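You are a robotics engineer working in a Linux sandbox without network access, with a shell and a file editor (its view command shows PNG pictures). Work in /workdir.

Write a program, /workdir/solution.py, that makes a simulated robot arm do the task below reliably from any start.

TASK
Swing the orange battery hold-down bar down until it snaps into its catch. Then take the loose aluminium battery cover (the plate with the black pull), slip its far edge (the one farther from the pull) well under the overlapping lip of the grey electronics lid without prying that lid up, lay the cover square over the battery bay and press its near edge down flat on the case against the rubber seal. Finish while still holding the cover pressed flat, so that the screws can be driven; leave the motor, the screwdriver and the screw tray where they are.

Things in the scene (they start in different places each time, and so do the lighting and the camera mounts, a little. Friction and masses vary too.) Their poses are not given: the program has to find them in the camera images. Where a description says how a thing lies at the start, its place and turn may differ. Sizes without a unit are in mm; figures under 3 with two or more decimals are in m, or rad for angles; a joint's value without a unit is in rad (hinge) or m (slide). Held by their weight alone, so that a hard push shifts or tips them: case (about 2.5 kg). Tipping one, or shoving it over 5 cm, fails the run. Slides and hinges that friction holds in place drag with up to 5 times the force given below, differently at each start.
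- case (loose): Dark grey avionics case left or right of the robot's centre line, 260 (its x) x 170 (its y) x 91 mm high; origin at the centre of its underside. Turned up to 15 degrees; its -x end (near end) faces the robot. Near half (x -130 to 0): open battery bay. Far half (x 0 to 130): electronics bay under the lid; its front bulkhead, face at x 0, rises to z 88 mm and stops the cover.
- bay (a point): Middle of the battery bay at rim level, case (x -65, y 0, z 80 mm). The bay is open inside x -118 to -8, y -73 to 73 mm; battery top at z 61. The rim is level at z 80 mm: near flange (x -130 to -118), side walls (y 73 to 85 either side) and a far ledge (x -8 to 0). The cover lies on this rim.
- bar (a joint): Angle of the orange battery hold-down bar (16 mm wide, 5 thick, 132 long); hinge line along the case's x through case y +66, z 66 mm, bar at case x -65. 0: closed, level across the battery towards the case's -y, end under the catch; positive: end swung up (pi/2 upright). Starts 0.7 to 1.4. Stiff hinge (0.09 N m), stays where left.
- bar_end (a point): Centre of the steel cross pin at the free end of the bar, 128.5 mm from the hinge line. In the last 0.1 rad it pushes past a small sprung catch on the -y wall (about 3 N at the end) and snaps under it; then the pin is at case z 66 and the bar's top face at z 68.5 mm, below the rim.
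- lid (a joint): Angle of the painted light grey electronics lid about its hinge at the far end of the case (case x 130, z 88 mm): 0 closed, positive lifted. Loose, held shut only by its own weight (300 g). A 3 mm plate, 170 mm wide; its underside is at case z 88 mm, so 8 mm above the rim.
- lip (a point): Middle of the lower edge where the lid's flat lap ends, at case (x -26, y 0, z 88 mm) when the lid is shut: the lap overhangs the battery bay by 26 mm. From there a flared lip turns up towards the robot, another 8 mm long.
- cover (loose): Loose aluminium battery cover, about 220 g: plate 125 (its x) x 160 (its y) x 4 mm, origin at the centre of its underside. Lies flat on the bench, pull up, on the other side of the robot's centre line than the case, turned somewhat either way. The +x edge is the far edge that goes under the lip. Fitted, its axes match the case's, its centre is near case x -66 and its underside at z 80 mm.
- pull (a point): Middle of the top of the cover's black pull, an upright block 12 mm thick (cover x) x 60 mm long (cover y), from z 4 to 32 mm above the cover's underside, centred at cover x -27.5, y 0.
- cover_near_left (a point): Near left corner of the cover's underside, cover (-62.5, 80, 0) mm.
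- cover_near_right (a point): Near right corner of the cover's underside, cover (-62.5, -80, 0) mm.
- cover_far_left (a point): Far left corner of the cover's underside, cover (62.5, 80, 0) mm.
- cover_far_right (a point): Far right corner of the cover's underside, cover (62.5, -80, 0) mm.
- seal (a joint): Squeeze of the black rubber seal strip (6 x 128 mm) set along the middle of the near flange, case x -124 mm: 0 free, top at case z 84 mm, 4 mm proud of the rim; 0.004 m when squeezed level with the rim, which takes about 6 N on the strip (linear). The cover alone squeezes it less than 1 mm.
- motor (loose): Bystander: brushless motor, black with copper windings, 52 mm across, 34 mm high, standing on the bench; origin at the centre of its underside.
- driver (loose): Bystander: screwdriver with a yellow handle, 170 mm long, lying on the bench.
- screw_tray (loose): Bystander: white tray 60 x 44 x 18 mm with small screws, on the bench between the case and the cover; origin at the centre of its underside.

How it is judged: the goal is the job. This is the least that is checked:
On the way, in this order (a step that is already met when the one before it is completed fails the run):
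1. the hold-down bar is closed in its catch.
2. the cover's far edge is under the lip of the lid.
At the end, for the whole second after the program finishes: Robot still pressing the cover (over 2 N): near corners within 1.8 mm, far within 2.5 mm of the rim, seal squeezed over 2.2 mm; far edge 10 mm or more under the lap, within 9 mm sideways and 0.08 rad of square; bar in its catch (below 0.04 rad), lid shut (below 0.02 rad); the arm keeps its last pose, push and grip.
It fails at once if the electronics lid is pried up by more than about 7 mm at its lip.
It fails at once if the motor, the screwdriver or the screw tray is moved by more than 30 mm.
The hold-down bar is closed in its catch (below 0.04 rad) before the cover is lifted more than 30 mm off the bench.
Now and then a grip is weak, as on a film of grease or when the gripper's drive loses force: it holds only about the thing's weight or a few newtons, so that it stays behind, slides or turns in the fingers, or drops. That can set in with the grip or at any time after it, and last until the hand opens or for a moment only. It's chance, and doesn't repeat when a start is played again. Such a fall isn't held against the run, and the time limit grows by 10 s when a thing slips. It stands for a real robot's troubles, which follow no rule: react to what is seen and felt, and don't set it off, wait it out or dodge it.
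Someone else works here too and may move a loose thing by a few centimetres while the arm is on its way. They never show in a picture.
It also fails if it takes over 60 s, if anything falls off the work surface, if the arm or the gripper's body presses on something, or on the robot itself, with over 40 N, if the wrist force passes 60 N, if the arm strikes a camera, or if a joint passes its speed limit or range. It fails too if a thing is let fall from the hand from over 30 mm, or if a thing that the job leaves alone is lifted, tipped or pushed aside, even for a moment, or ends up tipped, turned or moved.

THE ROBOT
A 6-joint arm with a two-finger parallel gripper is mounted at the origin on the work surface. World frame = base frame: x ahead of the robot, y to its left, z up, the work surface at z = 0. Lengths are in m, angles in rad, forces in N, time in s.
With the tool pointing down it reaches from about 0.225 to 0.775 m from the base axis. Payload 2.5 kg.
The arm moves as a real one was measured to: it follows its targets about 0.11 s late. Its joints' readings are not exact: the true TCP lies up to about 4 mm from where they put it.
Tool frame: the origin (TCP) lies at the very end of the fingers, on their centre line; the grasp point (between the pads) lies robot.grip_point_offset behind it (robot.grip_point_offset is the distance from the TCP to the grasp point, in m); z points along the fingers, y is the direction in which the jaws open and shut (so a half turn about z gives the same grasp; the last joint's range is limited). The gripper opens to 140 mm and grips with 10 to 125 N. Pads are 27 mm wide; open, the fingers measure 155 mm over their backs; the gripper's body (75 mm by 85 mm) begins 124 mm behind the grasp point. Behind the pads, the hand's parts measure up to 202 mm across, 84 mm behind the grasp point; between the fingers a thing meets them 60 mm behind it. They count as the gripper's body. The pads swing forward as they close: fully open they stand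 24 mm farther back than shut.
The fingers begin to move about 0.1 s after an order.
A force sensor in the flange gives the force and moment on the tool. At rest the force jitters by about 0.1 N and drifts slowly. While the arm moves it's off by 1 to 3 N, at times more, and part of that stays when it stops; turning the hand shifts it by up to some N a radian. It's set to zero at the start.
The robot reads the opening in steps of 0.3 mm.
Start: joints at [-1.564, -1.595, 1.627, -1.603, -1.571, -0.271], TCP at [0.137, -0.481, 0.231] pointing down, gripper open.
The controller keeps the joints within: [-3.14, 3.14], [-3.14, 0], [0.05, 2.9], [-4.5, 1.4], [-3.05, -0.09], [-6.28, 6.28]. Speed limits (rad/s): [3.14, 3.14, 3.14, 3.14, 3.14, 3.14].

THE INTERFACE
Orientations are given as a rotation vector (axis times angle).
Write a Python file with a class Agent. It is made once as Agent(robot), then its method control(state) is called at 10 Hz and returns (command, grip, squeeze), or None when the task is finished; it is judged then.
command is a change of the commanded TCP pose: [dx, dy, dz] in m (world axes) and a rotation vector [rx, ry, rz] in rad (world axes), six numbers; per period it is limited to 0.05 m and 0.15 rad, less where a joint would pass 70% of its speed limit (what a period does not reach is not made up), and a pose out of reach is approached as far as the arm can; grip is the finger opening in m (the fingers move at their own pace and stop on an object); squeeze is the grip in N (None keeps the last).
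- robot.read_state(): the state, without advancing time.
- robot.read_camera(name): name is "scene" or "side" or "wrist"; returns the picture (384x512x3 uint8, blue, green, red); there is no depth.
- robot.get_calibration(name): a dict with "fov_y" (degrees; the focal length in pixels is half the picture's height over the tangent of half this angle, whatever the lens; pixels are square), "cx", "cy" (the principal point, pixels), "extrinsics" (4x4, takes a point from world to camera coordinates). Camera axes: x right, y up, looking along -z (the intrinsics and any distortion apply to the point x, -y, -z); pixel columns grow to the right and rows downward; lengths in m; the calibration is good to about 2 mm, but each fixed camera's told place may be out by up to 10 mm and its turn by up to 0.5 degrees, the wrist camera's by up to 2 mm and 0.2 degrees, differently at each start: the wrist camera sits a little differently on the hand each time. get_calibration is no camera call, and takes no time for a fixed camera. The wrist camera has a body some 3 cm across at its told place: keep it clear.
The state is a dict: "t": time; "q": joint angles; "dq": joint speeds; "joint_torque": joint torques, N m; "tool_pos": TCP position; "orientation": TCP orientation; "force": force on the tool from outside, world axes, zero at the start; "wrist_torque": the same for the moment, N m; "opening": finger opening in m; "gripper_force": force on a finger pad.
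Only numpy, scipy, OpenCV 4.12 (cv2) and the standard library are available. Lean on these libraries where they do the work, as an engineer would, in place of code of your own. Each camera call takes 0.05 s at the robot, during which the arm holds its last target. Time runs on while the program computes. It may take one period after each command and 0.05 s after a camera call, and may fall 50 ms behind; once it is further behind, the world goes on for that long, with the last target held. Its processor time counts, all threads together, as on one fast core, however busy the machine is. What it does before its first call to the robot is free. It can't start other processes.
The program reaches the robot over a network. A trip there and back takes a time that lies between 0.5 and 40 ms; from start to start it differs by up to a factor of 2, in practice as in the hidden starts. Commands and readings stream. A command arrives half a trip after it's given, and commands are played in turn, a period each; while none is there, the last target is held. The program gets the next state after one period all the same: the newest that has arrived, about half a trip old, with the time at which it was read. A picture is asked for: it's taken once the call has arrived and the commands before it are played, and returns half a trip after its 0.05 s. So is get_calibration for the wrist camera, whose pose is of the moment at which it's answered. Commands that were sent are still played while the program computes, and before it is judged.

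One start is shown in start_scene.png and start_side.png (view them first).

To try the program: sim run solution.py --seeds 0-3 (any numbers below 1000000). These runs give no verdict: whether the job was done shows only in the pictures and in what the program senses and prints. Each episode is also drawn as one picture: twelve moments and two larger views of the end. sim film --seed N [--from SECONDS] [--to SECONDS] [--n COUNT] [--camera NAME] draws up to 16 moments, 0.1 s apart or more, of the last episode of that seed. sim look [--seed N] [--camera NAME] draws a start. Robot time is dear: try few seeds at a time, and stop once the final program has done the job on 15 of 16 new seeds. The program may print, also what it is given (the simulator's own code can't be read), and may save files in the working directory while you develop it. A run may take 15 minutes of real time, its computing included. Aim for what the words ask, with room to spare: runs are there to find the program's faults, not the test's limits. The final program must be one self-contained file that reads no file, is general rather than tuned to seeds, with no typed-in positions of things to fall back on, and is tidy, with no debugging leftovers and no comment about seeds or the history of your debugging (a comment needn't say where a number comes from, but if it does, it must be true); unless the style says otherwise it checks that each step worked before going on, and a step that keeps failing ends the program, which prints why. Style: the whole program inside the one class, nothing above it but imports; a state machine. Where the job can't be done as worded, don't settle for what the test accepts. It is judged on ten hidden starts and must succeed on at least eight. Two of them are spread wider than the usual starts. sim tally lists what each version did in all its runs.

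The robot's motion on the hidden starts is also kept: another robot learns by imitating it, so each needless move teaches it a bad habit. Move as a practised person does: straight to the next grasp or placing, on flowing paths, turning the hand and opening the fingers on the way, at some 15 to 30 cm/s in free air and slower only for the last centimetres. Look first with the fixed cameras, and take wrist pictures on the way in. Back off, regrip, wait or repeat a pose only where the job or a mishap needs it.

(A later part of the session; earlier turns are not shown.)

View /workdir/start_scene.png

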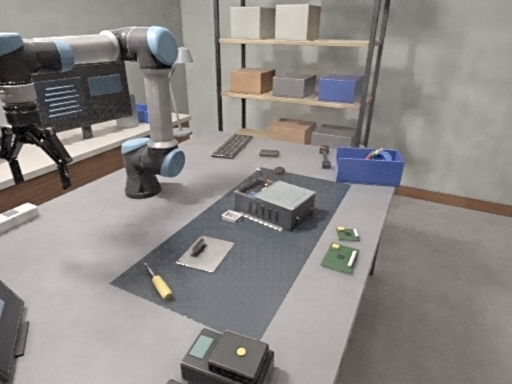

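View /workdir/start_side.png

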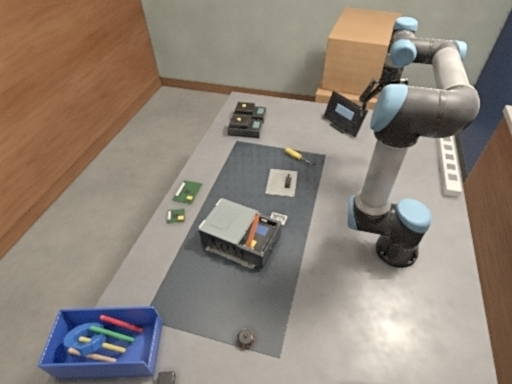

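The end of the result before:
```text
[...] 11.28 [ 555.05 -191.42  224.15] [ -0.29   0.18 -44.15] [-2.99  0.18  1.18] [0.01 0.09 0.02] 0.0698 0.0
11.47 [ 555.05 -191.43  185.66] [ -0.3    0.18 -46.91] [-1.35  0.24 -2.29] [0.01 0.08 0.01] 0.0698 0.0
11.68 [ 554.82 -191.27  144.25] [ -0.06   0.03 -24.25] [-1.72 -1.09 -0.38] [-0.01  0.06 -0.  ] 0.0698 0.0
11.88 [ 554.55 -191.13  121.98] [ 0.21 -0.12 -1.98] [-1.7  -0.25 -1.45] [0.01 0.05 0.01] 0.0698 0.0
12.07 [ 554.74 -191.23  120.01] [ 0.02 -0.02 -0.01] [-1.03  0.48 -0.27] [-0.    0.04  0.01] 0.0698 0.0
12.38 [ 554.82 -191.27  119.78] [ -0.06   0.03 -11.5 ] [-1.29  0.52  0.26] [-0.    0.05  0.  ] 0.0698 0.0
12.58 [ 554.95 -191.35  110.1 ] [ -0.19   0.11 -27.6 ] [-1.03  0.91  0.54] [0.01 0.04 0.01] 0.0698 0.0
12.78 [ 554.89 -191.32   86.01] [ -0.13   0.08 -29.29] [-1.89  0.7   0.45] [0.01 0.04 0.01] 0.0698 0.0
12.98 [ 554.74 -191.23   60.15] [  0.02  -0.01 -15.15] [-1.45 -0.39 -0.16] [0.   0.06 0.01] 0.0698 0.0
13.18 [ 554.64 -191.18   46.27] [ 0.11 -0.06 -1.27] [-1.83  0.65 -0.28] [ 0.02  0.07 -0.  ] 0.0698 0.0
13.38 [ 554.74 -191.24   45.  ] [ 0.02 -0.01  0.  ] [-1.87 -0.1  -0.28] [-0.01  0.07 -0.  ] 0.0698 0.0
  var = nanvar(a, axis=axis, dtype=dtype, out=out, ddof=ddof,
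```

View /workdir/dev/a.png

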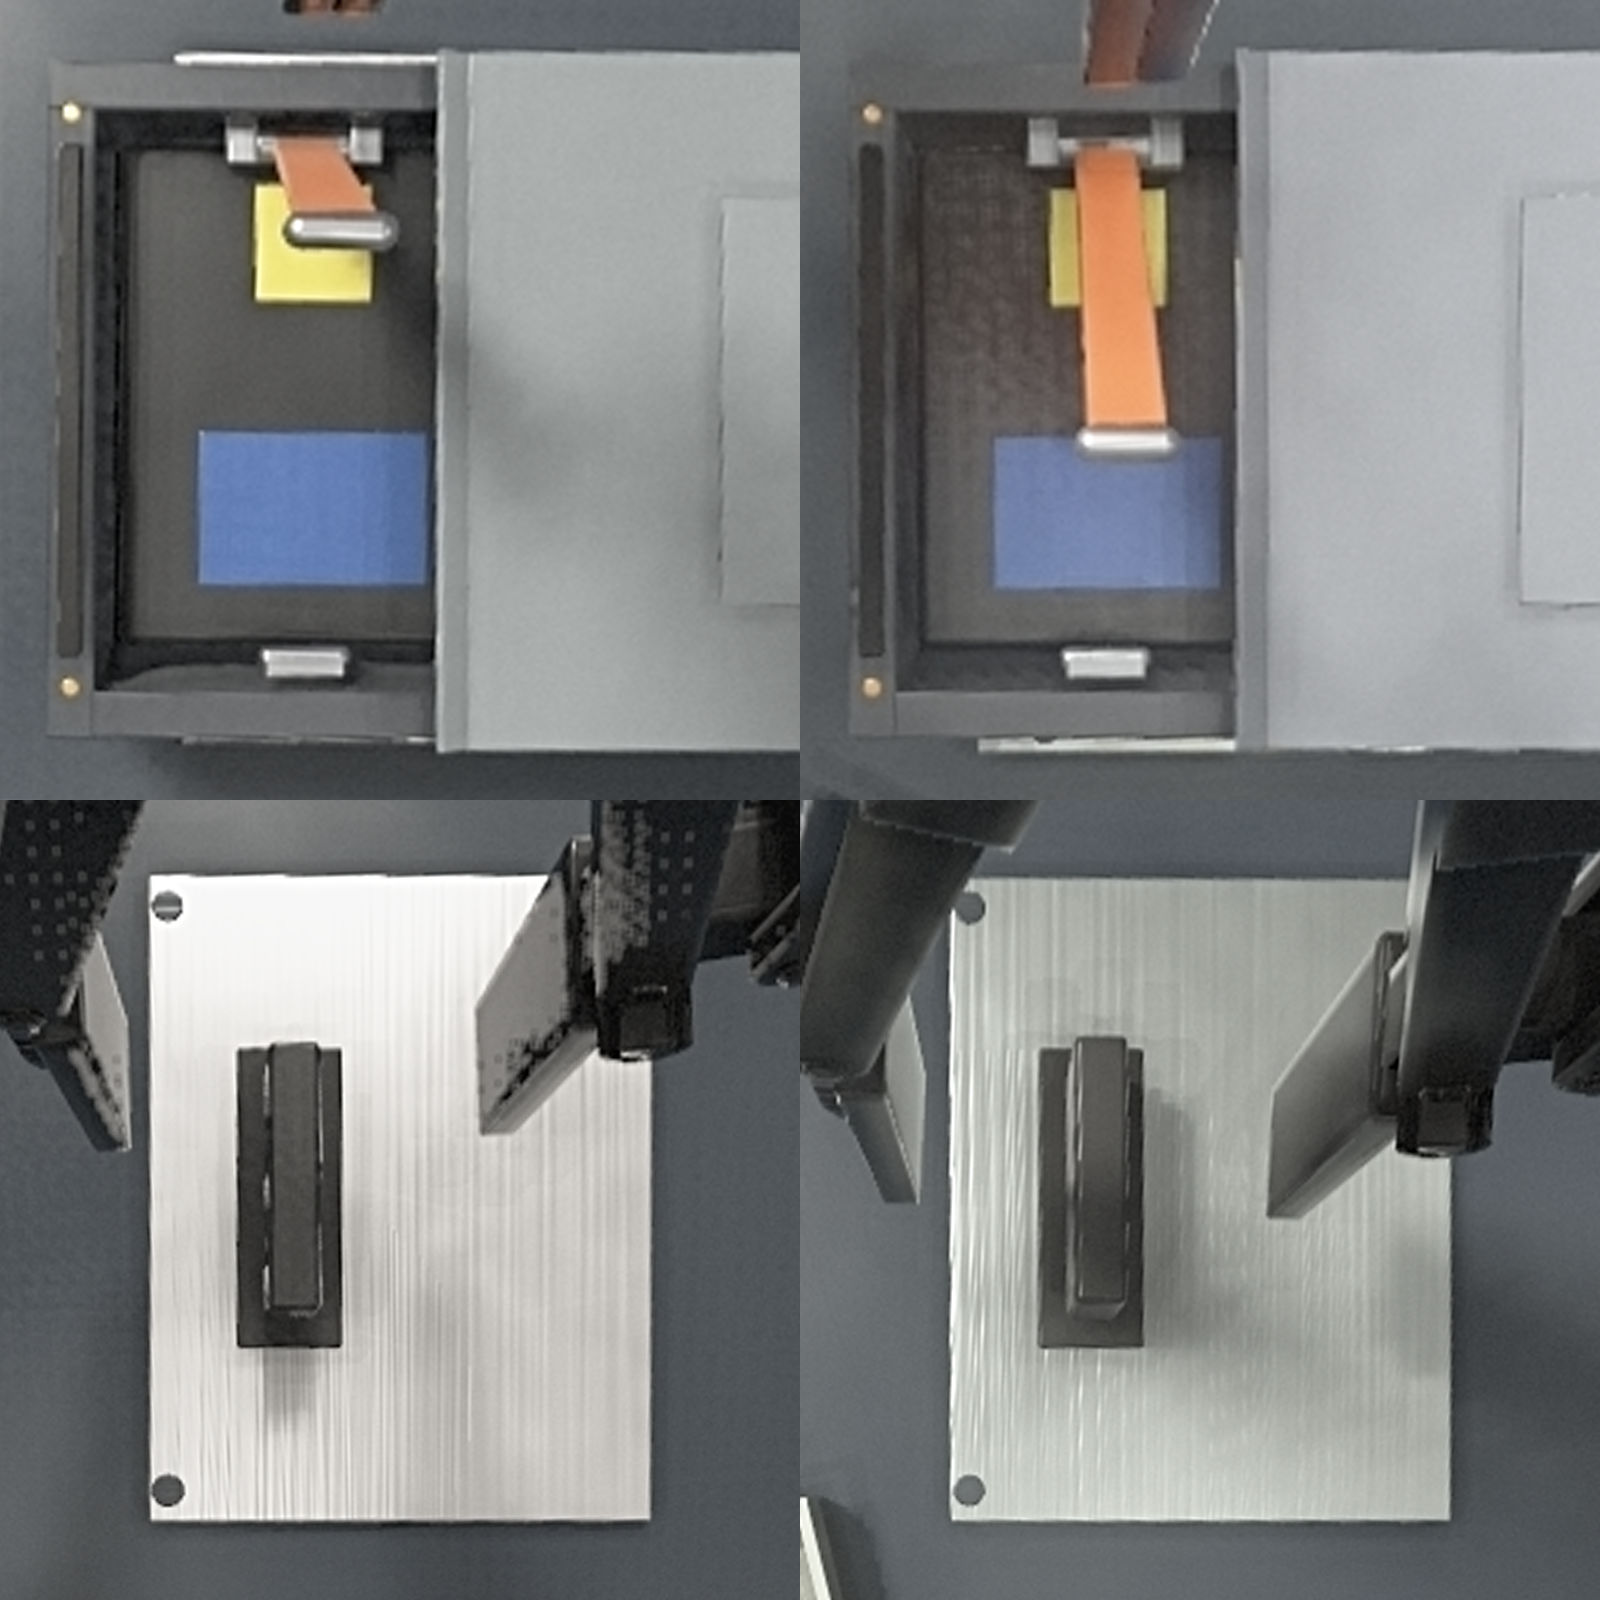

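```bash
cd /workdir; cat > solution.py <<'E'
import cv2
import numpy as np
from scipy.optimize import least_squares
from scipy.spatial.transform import Rotation


class Agent:
    PERIOD = 0.1
    FAST = 0.28
    ACCEL = 0.6
    TURN_RATE = 1.0
    SQUEEZE = 80.0
    OPEN = 0.055
    PICTURE_AGE = 0.06

    RIM = 0.080
    HINGE = np.array([-0.065, 0.066, 0.066])
    PUSH_RADIUS = 0.105
    HALF_PAD = 0.0135
    SEATED_EDGE = -0.0035
    TILT = 0.065
    PRESS = 14.0

    def __init__(self, robot):
        cv2.setNumThreads(1)
        self.robot = robot
        self.hand = self.pose(turn=np.pi * np.sqrt(0.5) * np.array([1, -1, 0]))
        self.grasp = self.pose([-0.0275, 0, 0.010]) @ self.hand
        self.case_model = dict(
            centre=[0.0485, 0, 0.091], size=(0.163, 0.170),
            edges=self.edge_points([
                ((-22, -85, 91), (122, -85, 91)), ((130, -36, 91), (130, 36, 91)),
                ((122, 85, 91), (-22, 85, 91)), ((-33.5, 80, 94), (-33.5, -80, 94)),
                ((-118, -68, 80), (-118, 68, 80)), ((-112, 73, 80), (-42, 73, 80)),
                ((-42, -73, 80), (-112, -73, 80))]))
        self.cover_model = dict(
            centre=[0, 0, 0.004], size=(0.125, 0.160),
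            edges=self.edge_points([
                ((-50, -80, 4), (59, -80, 4)), ((62.5, -77, 4), (62.5, 77, 4)),
                ((59, 80, 4), (-50, 80, 4)), ((-62.5, 66, 4), (-62.5, -66, 4)),
                ((-40.5, -34, 5), (-40.5, 34, 5)), ((-14.5, 34, 5), (-14.5, -34, 5)),
                ((-17, -37, 5), (-38, -37, 5))]))
        self.name, self.running = "survey", None
        self.tries = {}
        self.grip = 0.14
        self.speed = 0.0
        self.held = None
        self.zero = np.zeros(6)

    # ---- state machine ----

    def control(self, state):
        self.state = state
        while self.name is not None:
            if self.running is None:
                self.running = getattr(self, self.name)()
            try:
                return next(self.running), self.grip, self.SQUEEZE
            except StopIteration as end:
                self.name, self.running = end.value, None
        return None

    def retry(self, name, why, limit=3):
        self.tries[why] = self.tries.get(why, 0) + 1
        if self.tries[why] > limit:
            print("Stopped:", why)
            return None
        print("Trying again:", why)
        return name

    def survey(self):
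        self.target = self.tool(self.state)
        self.lens = self.robot.get_calibration("wrist")
        self.mount = self.lens["extrinsics"] @ self.target
        side, scene = self.fixed_view("side"), self.fixed_view("scene")
        bench, reach = self.pose([0.55, 0, 0]), (0.25, 0.45)
        self.case, _ = self.search(side, self.case_model, bench, reach, np.arange(-0.49, 0.5, 0.07))
        self.cover, _ = self.search(side, self.cover_model, bench, reach, np.arange(-1.2, 1.21, 0.1))
        sights = []
        for view in (side, scene):
            seen, _ = self.search(view, self.case_model, self.case, (0.03, 0.03), [0])
            sights.append((view, self.fit(view, self.case_model, seen, [0, 1, 5], (3, 2))[0]))
        self.case = sights[0][1]
        self.bar = self.bar_angle(sights, np.arange(0.5, 1.6, 0.04))
        return "reach_bar"
        yield

    def reach_bar(self):
        self.grip = 0.0
        start = self.push_pose(self.bar + 0.18)
        over = self.raised(start, 0.235)
        yield from self.glide([over, self.raised(start, 0.215)], end_speed=0.06, blend=0.03)
        self.see_case([0, 1, 2, 5], bar=True)
        start = self.push_pose(self.bar + 0.12)
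        yield from self.glide([self.raised(start, 0.205), start], 0.15, end_speed=0.04)
        self.see_case([0, 1, 5], bar=True)
        return "close_bar"

    def close_bar(self):
        self.tare()
        arc = [self.push_pose(a) for a in np.linspace(self.bar + 0.03, 0.06, 12)]
        yield from self.glide(arc, 0.12, end_speed=0.03)
        for _ in range(25):
            if self.load()[2] > 14:
                break
            yield self.step(self.pose([0, 0, -0.001]) @ self.target)
        return "reach_cover"

    def reach_cover(self):
        goal = self.cover @ self.grasp
        up = self.raised(self.target, 0.15)
        yield from self.glide([self.raised(self.target, 0.11)], end_speed=0.15)
        self.see_case([0, 1, 5], bar=True, keep=False)
        self.grip = self.OPEN
        yield from self.glide([up, self.raised(goal, 0.15), self.raised(goal, 0.10)], end_speed=0.1, blend=0.05)
        self.see_cover()
        goal = self.cover @ self.grasp
        yield from self.glide([self.raised(goal, 0.07), self.raised(goal, 0.045)], 0.15, end_speed=0.05)
        self.see_cover()
        goal = self.cover @ self.grasp
        yield from self.glide([self.raised(goal, 0.035), goal], 0.08)
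        self.grip = 0.0
        yield from self.hold(6)
        self.see_cover()
        self.held = np.linalg.inv(self.tool(self.state)) @ self.cover
        self.case[2, 3] = self.cover[2, 3]
        return "carry"

    def carry(self):
        gate = self.cover_at(-0.056, 0.022, self.TILT)
        top = gate[2, 3] + 0.018
        yield from self.glide([self.raised(self.target, top), self.raised(self.cover_at(-0.062, 0.04, self.TILT), top), gate], end_speed=0.03, blend=0.06)
        self.see_held()
        self.see_case([0, 1, 5])
        return "insert"

    def insert(self):
        self.tare()
        yield from self.glide([self.cover_at(-0.042, 0.001, self.TILT), self.cover_at(self.SEATED_EDGE, 0.001, self.TILT)], 0.05, blend=0.008)
        return "press"

    def press(self):
        self.tare()
        yield from self.glide([self.cover_at(self.SEATED_EDGE, 0.002, 0)], 0.02)
        yield from self.hold(2)
        for _ in range(30):
            if self.load()[2] > self.PRESS:
                break
            yield self.step(self.pose([0, 0, -0.0003]) @ self.target)
        yield from self.hold(5)
        self.see_held()
        self.see_case([0, 1, 5])
        return None

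    # ---- geometry ----

    @staticmethod
    def pose(place=(0, 0, 0), turn=(0, 0, 0)):
        matrix = np.eye(4)
        matrix[:3, :3] = cv2.Rodrigues(np.array(turn, float))[0]
        matrix[:3, 3] = place
        return matrix

    @staticmethod
    def turn_of(matrix):
        return Rotation.from_matrix(matrix[:3, :3]).as_rotvec()

    @staticmethod
    def raised(matrix, height):
        matrix = matrix.copy()
        matrix[2, 3] = height
        return matrix

    def tool(self, state):
        return self.pose(state["tool_pos"], state["orientation"])

    def push_pose(self, angle):
        along = np.array([0, -np.cos(angle), np.sin(angle)])
        across = np.array([0, np.sin(angle), np.cos(angle)])
        tip = self.HINGE + self.PUSH_RADIUS * along + 0.0025 * across + [0, self.HALF_PAD, 0]
        return self.case @ self.pose(tip) @ self.hand

    def cover_at(self, edge, height, tilt):
        cover = self.pose([edge, 0, self.RIM + height], [0, tilt, 0]) @ self.pose([-0.0625, 0, 0])
        return self.case @ cover @ np.linalg.inv(self.held)

    # ---- motion ----

    def step(self, target):
        command = np.r_[target[:3, 3] - self.target[:3, 3], self.turn_of(target @ np.linalg.inv(self.target))]
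        self.target = target
        self.speed = np.linalg.norm(command[:3]) / self.PERIOD
        return command

    def hold(self, periods):
        for _ in range(periods):
            yield self.step(self.target)

    def plan(self, poses, speed, end_speed, blend):
        corners = np.array([p[:3, 3] for p in [self.target, *poses]])
        path = [corners[:1]]
        u = np.linspace(0, 1, 12)[:, None]
        for a, b, c in zip(corners, corners[1:], corners[2:]):
            ends = [b + (p - b) * min(blend / (np.linalg.norm(p - b) + 1e-9), 1.0 if outer else 0.5)
                    for p, outer in ((a, len(path) == 1), (c, len(path) == len(corners) - 2))]
            path.append((1 - u) ** 2 * ends[0] + 2 * u * (1 - u) * b + u ** 2 * ends[1])
        path = np.vstack([*path, corners[-1:]])
        along = np.r_[0, np.cumsum(np.linalg.norm(np.diff(path, axis=0), axis=1) + 1e-6)]
        s = np.linspace(0, along[-1], 120)
        path = np.column_stack([np.interp(s, along, axis) for axis in path.T])
        turn = self.turn_of(poses[-1] @ np.linalg.inv(self.target))
        bend = np.linalg.norm(np.gradient(np.gradient(path, s, axis=0), s, axis=0), axis=1)
        cap = np.minimum(speed ** 2, 2 * self.ACCEL / (bend + 1e-6))
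        cap = np.minimum(cap, (self.TURN_RATE * s[-1] / (1.5 * np.linalg.norm(turn) + 1e-6)) ** 2)
        cap[0], cap[-1] = min(cap[0], self.speed ** 2), min(cap[-1], end_speed ** 2)
        v = np.sqrt((cap + 2 * self.ACCEL * np.abs(s[:, None] - s)).min(axis=1))
        time = np.r_[0, np.cumsum(2 * np.diff(s) / (v[1:] + v[:-1]))]
        steps = []
        for t in np.linspace(0, time[-1], int(np.ceil(time[-1] / self.PERIOD)) + 1)[1:]:
            done = np.interp(t, time, s) / s[-1]
            step = self.pose(turn=turn * done ** 2 * (3 - 2 * done)) @ self.target
            step[:3, 3] = [np.interp(t, time, axis) for axis in path.T]
            steps.append(step)
        return steps

    def glide(self, poses, speed=FAST, end_speed=0.0, blend=0.02):
        for target in self.plan(poses, speed, end_speed, blend):
            yield self.step(target)

    def tare(self):
        self.zero = np.r_[self.state["force"], self.state["wrist_torque"]]

    def load(self):
        return np.r_[self.state["force"], self.state["wrist_torque"]] - self.zero

    # ---- vision ----

    @staticmethod
    def edge_points(segments):
        points, directions = [], []
        for a, b in np.array(segments) / 1000:
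            length = np.linalg.norm(b - a)
            points.append(np.linspace(a, b, int(length / 0.004) + 1))
            directions.append(np.tile((b - a) / length, (len(points[-1]), 1)))
        return np.vstack(points), np.vstack(directions)

    @staticmethod
    def project(camera, points):
        pixels = points @ camera[:, :3].T + camera[:, 3]
        return pixels[..., :2] / pixels[..., 2:]

    def make_view(self, picture, lens, extrinsics):
        focal = picture.shape[0] / 2 / np.tan(np.radians(lens["fov_y"]) / 2)
        intrinsics = np.array([[focal, 0, -lens["cx"]], [0, -focal, -lens["cy"]], [0, 0, -1]])
        grey = cv2.cvtColor(picture, cv2.COLOR_BGR2GRAY).astype(np.float32)
        clear = np.zeros(grey.shape, np.uint8)
        clear[4:-4, 4:-4] = 1
        return dict(picture=picture, camera=intrinsics @ extrinsics[:3], clear=clear,
                    shade=np.log(cv2.GaussianBlur(grey, (0, 0), 0.7) + 20))

    def fixed_view(self, name):
        lens = self.robot.get_calibration(name)
        return self.make_view(self.robot.read_camera(name), lens, lens["extrinsics"])

    def wrist_view(self):
        before = self.robot.read_state()
        picture = self.robot.read_camera("wrist")
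        after = self.robot.read_state()
        share = np.clip(1 - self.PICTURE_AGE / max(after["t"] - before["t"], 1e-3), -0.2, 1)
        move = np.linalg.inv(self.tool(before)) @ self.tool(after)
        tool = self.tool(before) @ self.pose(share * move[:3, 3], share * self.turn_of(move))
        view = self.make_view(picture, self.lens, self.mount @ np.linalg.inv(tool))
        view["tool"] = tool
        gap = 500 * after["opening"]
        back = 24 * (gap / 70) ** 2
        pad = [(gap - 3, 2), (gap + 11, 2), (gap - 3, -70), (gap + 13, -70)]
        links = [(gap - 3, -56), (gap + 20, -56), (gap + 36, -76), (gap / 2 + 56, -140), (0, -140)]
        for sign in (-1, 1):
            for outline, half in ((pad, 16), (links, 20)):
                self.hide(view, tool, [(x, sign * y, z - back) for y, z in outline for x in (-half, half)])
        return view

    def hull(self, view, frame, corners):
        pixels = self.project(view["camera"] @ frame, np.array(corners) / 1000)
        return cv2.convexHull(np.round(np.clip(pixels, -2000, 2000)).astype(np.int32))

    def hide(self, view, frame, corners):
        cv2.fillConvexPoly(view["clear"], self.hull(view, frame, corners), 0)

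    def search(self, view, model, guess, reach, yaws, cell=0.004):
        a, b = (int(round(side / 2 / cell)) for side in model["size"])
        best = (None, -np.inf)
        for yaw in yaws:
            cos, sin = abs(np.cos(yaw)), abs(np.sin(yaw))
            nx = int((cos * reach[0] + sin * reach[1]) / cell) + a
            ny = int((sin * reach[0] + cos * reach[1]) / cell) + b
            plane = guess @ self.pose(model["centre"], [0, 0, yaw])
            grid = np.array([[cell, 0, -nx * cell], [0, cell, -ny * cell], [0, 0, 0], [0, 0, 1]])
            warp = (view["camera"] @ plane @ grid, (2 * nx + 1, 2 * ny + 1))
            shade, clear = (cv2.warpPerspective(view[key], *warp, flags=cv2.INTER_LINEAR | cv2.WARP_INVERSE_MAP)
                            for key in ("shade", "clear"))
            clear = cv2.erode(clear, None)
            gx = cv2.blur(np.clip(1.5 * cv2.Sobel(shade, -1, 1, 0), -1, 1) * clear, (1, 2 * b - 1))
            gy = cv2.blur(np.clip(1.5 * cv2.Sobel(shade, -1, 0, 1), -1, 1) * clear, (2 * a - 1, 1))
            score = (gx[b:-b, :-2 * a] - gx[b:-b, 2 * a:] + gy[:-2 * b, a:-a] - gy[2 * b:, a:-a]) / 4
            _, peak, _, (i, j) = cv2.minMaxLoc(score)
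            if peak > best[1]:
                best = (plane @ self.pose((grid @ [i + a, j + b, 1])[:3] - model["centre"]), peak)
        return best

    def fit(self, view, model, pose, free, ranges=(8, 4, 2)):
        points, directions = model["edges"]
        inward = np.cross([0, 0, 1], directions)
        rows = np.arange(len(points))
        for span in ranges:
            camera = view["camera"] @ pose
            at = self.project(camera, points)
            tangent = self.project(camera, points + 1e-3 * directions) - at
            tangent /= np.linalg.norm(tangent, axis=1, keepdims=True)
            normal = tangent[:, ::-1] * [-1, 1]
            normal *= np.sign(((self.project(camera, points + 1e-3 * inward) - at) * normal).sum(1))[:, None]
            offsets = np.arange(-span - 1, span + 1.1, 0.5)
            line = at[:, None] + offsets[:, None] * normal[:, None]
            profile = sum(cv2.remap(view["shade"], np.float32(line + k * tangent[:, None]), None, cv2.INTER_LINEAR)
                          for k in (-1.5, 0, 1.5)) / 3
            slope = np.exp(profile[:, 2:]) - np.exp(profile[:, :-2])
            peak = slope[:, 1:-1].argmax(1) + 1
            left, mid, right = (slope[rows, peak + k] for k in (-1, 0, 1))
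            shift = offsets[peak + 1] + 0.25 * (left - right) / np.minimum(left - 2 * mid + right, -1e-6)
            visible = cv2.remap(view["clear"], np.float32(line), None, cv2.INTER_NEAREST).all(1)
            found = visible & (mid > 3) & (mid >= left) & (mid >= right)
            if found.sum() < 15:
                return pose, 0.0
            nudges = [self.pose(d[:3], d[3:]) for d in np.diag([1e-3] * 3 + [1e-2] * 3)[free]]
            jacobian = np.column_stack([((self.project(camera @ d, points) - at) * normal).sum(1) for d in nudges])
            jacobian = np.vstack([jacobian[found], 0.03 * np.eye(len(free))])
            wanted = np.r_[shift[found], np.zeros(len(free))]
            result = least_squares(lambda x: jacobian @ x - wanted, np.zeros(len(free)), lambda x: jacobian.copy(),
                                   loss="cauchy", f_scale=span / 5, ftol=1e-3)
            change = np.zeros(6)
            change[free] = result.x
            pose = pose @ self.pose(1e-3 * change[:3], 1e-2 * change[3:])
        return pose, (np.abs(result.fun[:found.sum()]) < 1).sum() / visible.sum()

    def bar_angle(self, sights, angles):
        score = np.zeros(len(angles))
        box = [(x, y, z) for x in (-8, 8) for y in (-124, -4) for z in (-2.5, 2.5)]
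        for view, case in sights:
            hue, saturation, _ = cv2.split(cv2.cvtColor(view["picture"], cv2.COLOR_BGR2HSV))
            orange = np.where(((hue < 19) | (hue > 174)) & (saturation > 70), 1.0, -0.6) * view["clear"]
            for k, angle in enumerate(angles):
                inside = np.zeros_like(view["clear"])
                cv2.fillConvexPoly(inside, self.hull(view, case @ self.pose(self.HINGE, [-angle, 0, 0]), box), 1)
                score[k] += cv2.mean(orange, inside)[0] * cv2.countNonZero(inside)
        return angles[score.argmax()]

    def see_case(self, free, bar=False, keep=True):
        view = self.wrist_view()
        if self.held is not None:
            self.hide(view, view["tool"] @ self.held, [(x, y, z) for x in (-64, 64) for y in (-82, 82) for z in (0, 4)])
        case, _ = self.search(view, self.case_model, self.case, (0.06, 0.06), np.arange(-0.16, 0.17, 0.04), 0.003)
        case, support = self.fit(view, self.case_model, case, free)
        if bar:
            self.bar = self.bar_angle([(view, case)], np.arange(0, 1.6, 0.03))
        if keep:
            self.case = case

    def see_cover(self):
        view = self.wrist_view()
        cover, _ = self.search(view, self.cover_model, self.cover, (0.06, 0.06), np.arange(-0.3, 0.31, 0.05), 0.003)
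        self.cover, support = self.fit(view, self.cover_model, cover, [0, 1, 2, 5])

    def see_held(self):
        view = self.wrist_view()
        self.fit(view, self.cover_model, view["tool"] @ self.held, [0, 1, 2, 3, 5])
E
cat > dev/wrap.py <<'E'


import pickle as _pk, time as _tm
_Base = Agent
class Agent(_Base):
    def __init__(s, r):
        super().__init__(r); s._log=[]; s._views=[]; s._fits=[]; s._last=None
    def control(s, st):
        t0=_tm.process_time()
        try: out=super().control(st)
        except Exception:
            s._dump(); raise
        if s.name!=s._last: print('%.2f -> %s'%(st['t'],s.name)); s._last=s.name
        s._log.append(dict(st=st,name=s.name,target=s.target.copy(),grip=s.grip,cpu=_tm.process_time()-t0,load=s.load(),case=None if getattr(s,'case',None) is None else s.case.copy(),held=s.held))
        if out is None or st['t']>55: s._dump()
        return out
    def _dump(s): _pk.dump((s._log,s._views,s._fits),open('/workdir/dev/data/tmp_%s.pkl'%TAG,'wb'))
    def make_view(s,*a):
        v=super().make_view(*a); v['t']=s.state['t']; v['name']=s.name; v['k']=len(s._views); v['opening']=s.state['opening']; s._views.append(v); return v
    def fit(s,view,model,pose,free,*a,**k):
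        r=super().fit(view,model,pose,free,*a,**k); nm='case' if model is s.case_model else 'cover'
        s._fits.append((view['k'],nm,pose,r))
        if s.name!='find_cover': print('   %.2f v%d fit %s'%(view['t'],view['k'],nm),np.round(r[0][:3,3]*1e3,1),np.round(s.turn_of(r[0]),3),'sup %.2f'%r[1], ('held',np.round((np.linalg.inv(view['tool']@s.held)@r[0])[:3,3]*1e3,1),np.round(s.turn_of(np.linalg.inv(view['tool']@s.held)@r[0]),3)) if nm=='cover' and s.held is not None and 'tool' in view else '')
        return r
    def bar_angle(s,*a):
        r=super().bar_angle(*a); print('   bar %.2f'%r); return r
E
cat > dev/go.sh <<'E'
#!/bin/bash
# usage: go.sh seed [extra.py]
cd /workdir; (cat solution.py; echo "TAG='$1'"; cat dev/wrap.py $2) > dev/dbg_$1.py; sim run dev/dbg_$1.py --seeds $1; rm dev/dbg_$1.py; mv dev/data/tmp_$1.pkl dev/data/r_$1.pkl
E
chmod +x dev/go.sh
cat > dev/sheet.py <<'E'
import pickle,sys,numpy as np,cv2
sys.path.insert(0,'/workdir'); from solution import Agent
A=Agent(None)
log,views,fits=pickle.load(open(f'/workdir/dev/data/r_{sys.argv[1]}.pkl','rb'))
ims=[]
for v in views:
    im=v['picture'].copy()
    cs,_=cv2.findContours(v['clear'],cv2.RETR_LIST,cv2.CHAIN_APPROX_SIMPLE);cv2.drawContours(im,cs,-1,(255,0,255),1)
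    for nm in('case','cover'):
        f=[f for f in fits if f[0]==v['k'] and f[1]==nm]
        if not f: continue
        f=max(f,key=lambda f:f[3][1]);m=A.case_model if nm=='case' else A.cover_model
        for u in A.project(v['camera']@f[3][0],m['edges'][0])[::2]:
            if np.abs(u).max()<2000: cv2.circle(im,tuple(np.round(u).astype(int)),1,(0,255,0) if nm=='case' else (0,0,255),-1)
    cv2.putText(im,'%d %s %.1f'%(v['k'],v['name'],v['t']),(6,20),0,.6,(0,255,255),2);ims.append(im)
if len(sys.argv)>2: ims=[ims[int(k)] for k in sys.argv[2].split(',')]
while len(ims)%4: ims.append(ims[0]*0)
cv2.imwrite(f'/workdir/dev/sheet_{sys.argv[1]}.png',np.vstack([np.hstack(ims[k:k+4]) for k in range(0,len(ims),4)]))
E
cat > dev/tr.py <<'E'
import pickle,sys,numpy as np
from scipy.spatial.transform import Rotation as R
np.set_printoptions(precision=1,suppress=True,linewidth=220,floatmode='fixed')
log,views,fits=pickle.load(open(f'/workdir/dev/data/r_{sys.argv[1]}.pkl','rb'))
for l in log:
    if len(sys.argv)>2 and l['name'] not in sys.argv[2].split(','): continue
    st=l['st'];C=np.linalg.inv(l['case']);p=C[:3,:3]@st['tool_pos']+C[:3,3];q=(C@l['target'])[:3,3]
    print('%.2f %-11s'%(st['t'],l['name']),p*1e3,'cmd',q*1e3,'F',C[:3,:3]@l['load'][:3],'M(Ncm)',C[:3,:3]@l['load'][3:]*100,'op %.1f gf %.0f cpu %.0f'%(st['opening']*1e3,st['gripper_force'],l['cpu']*1e3))
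E
dev/go.sh 0; python3 dev/sheet.py 0; python3 dev/tr.py 0
```

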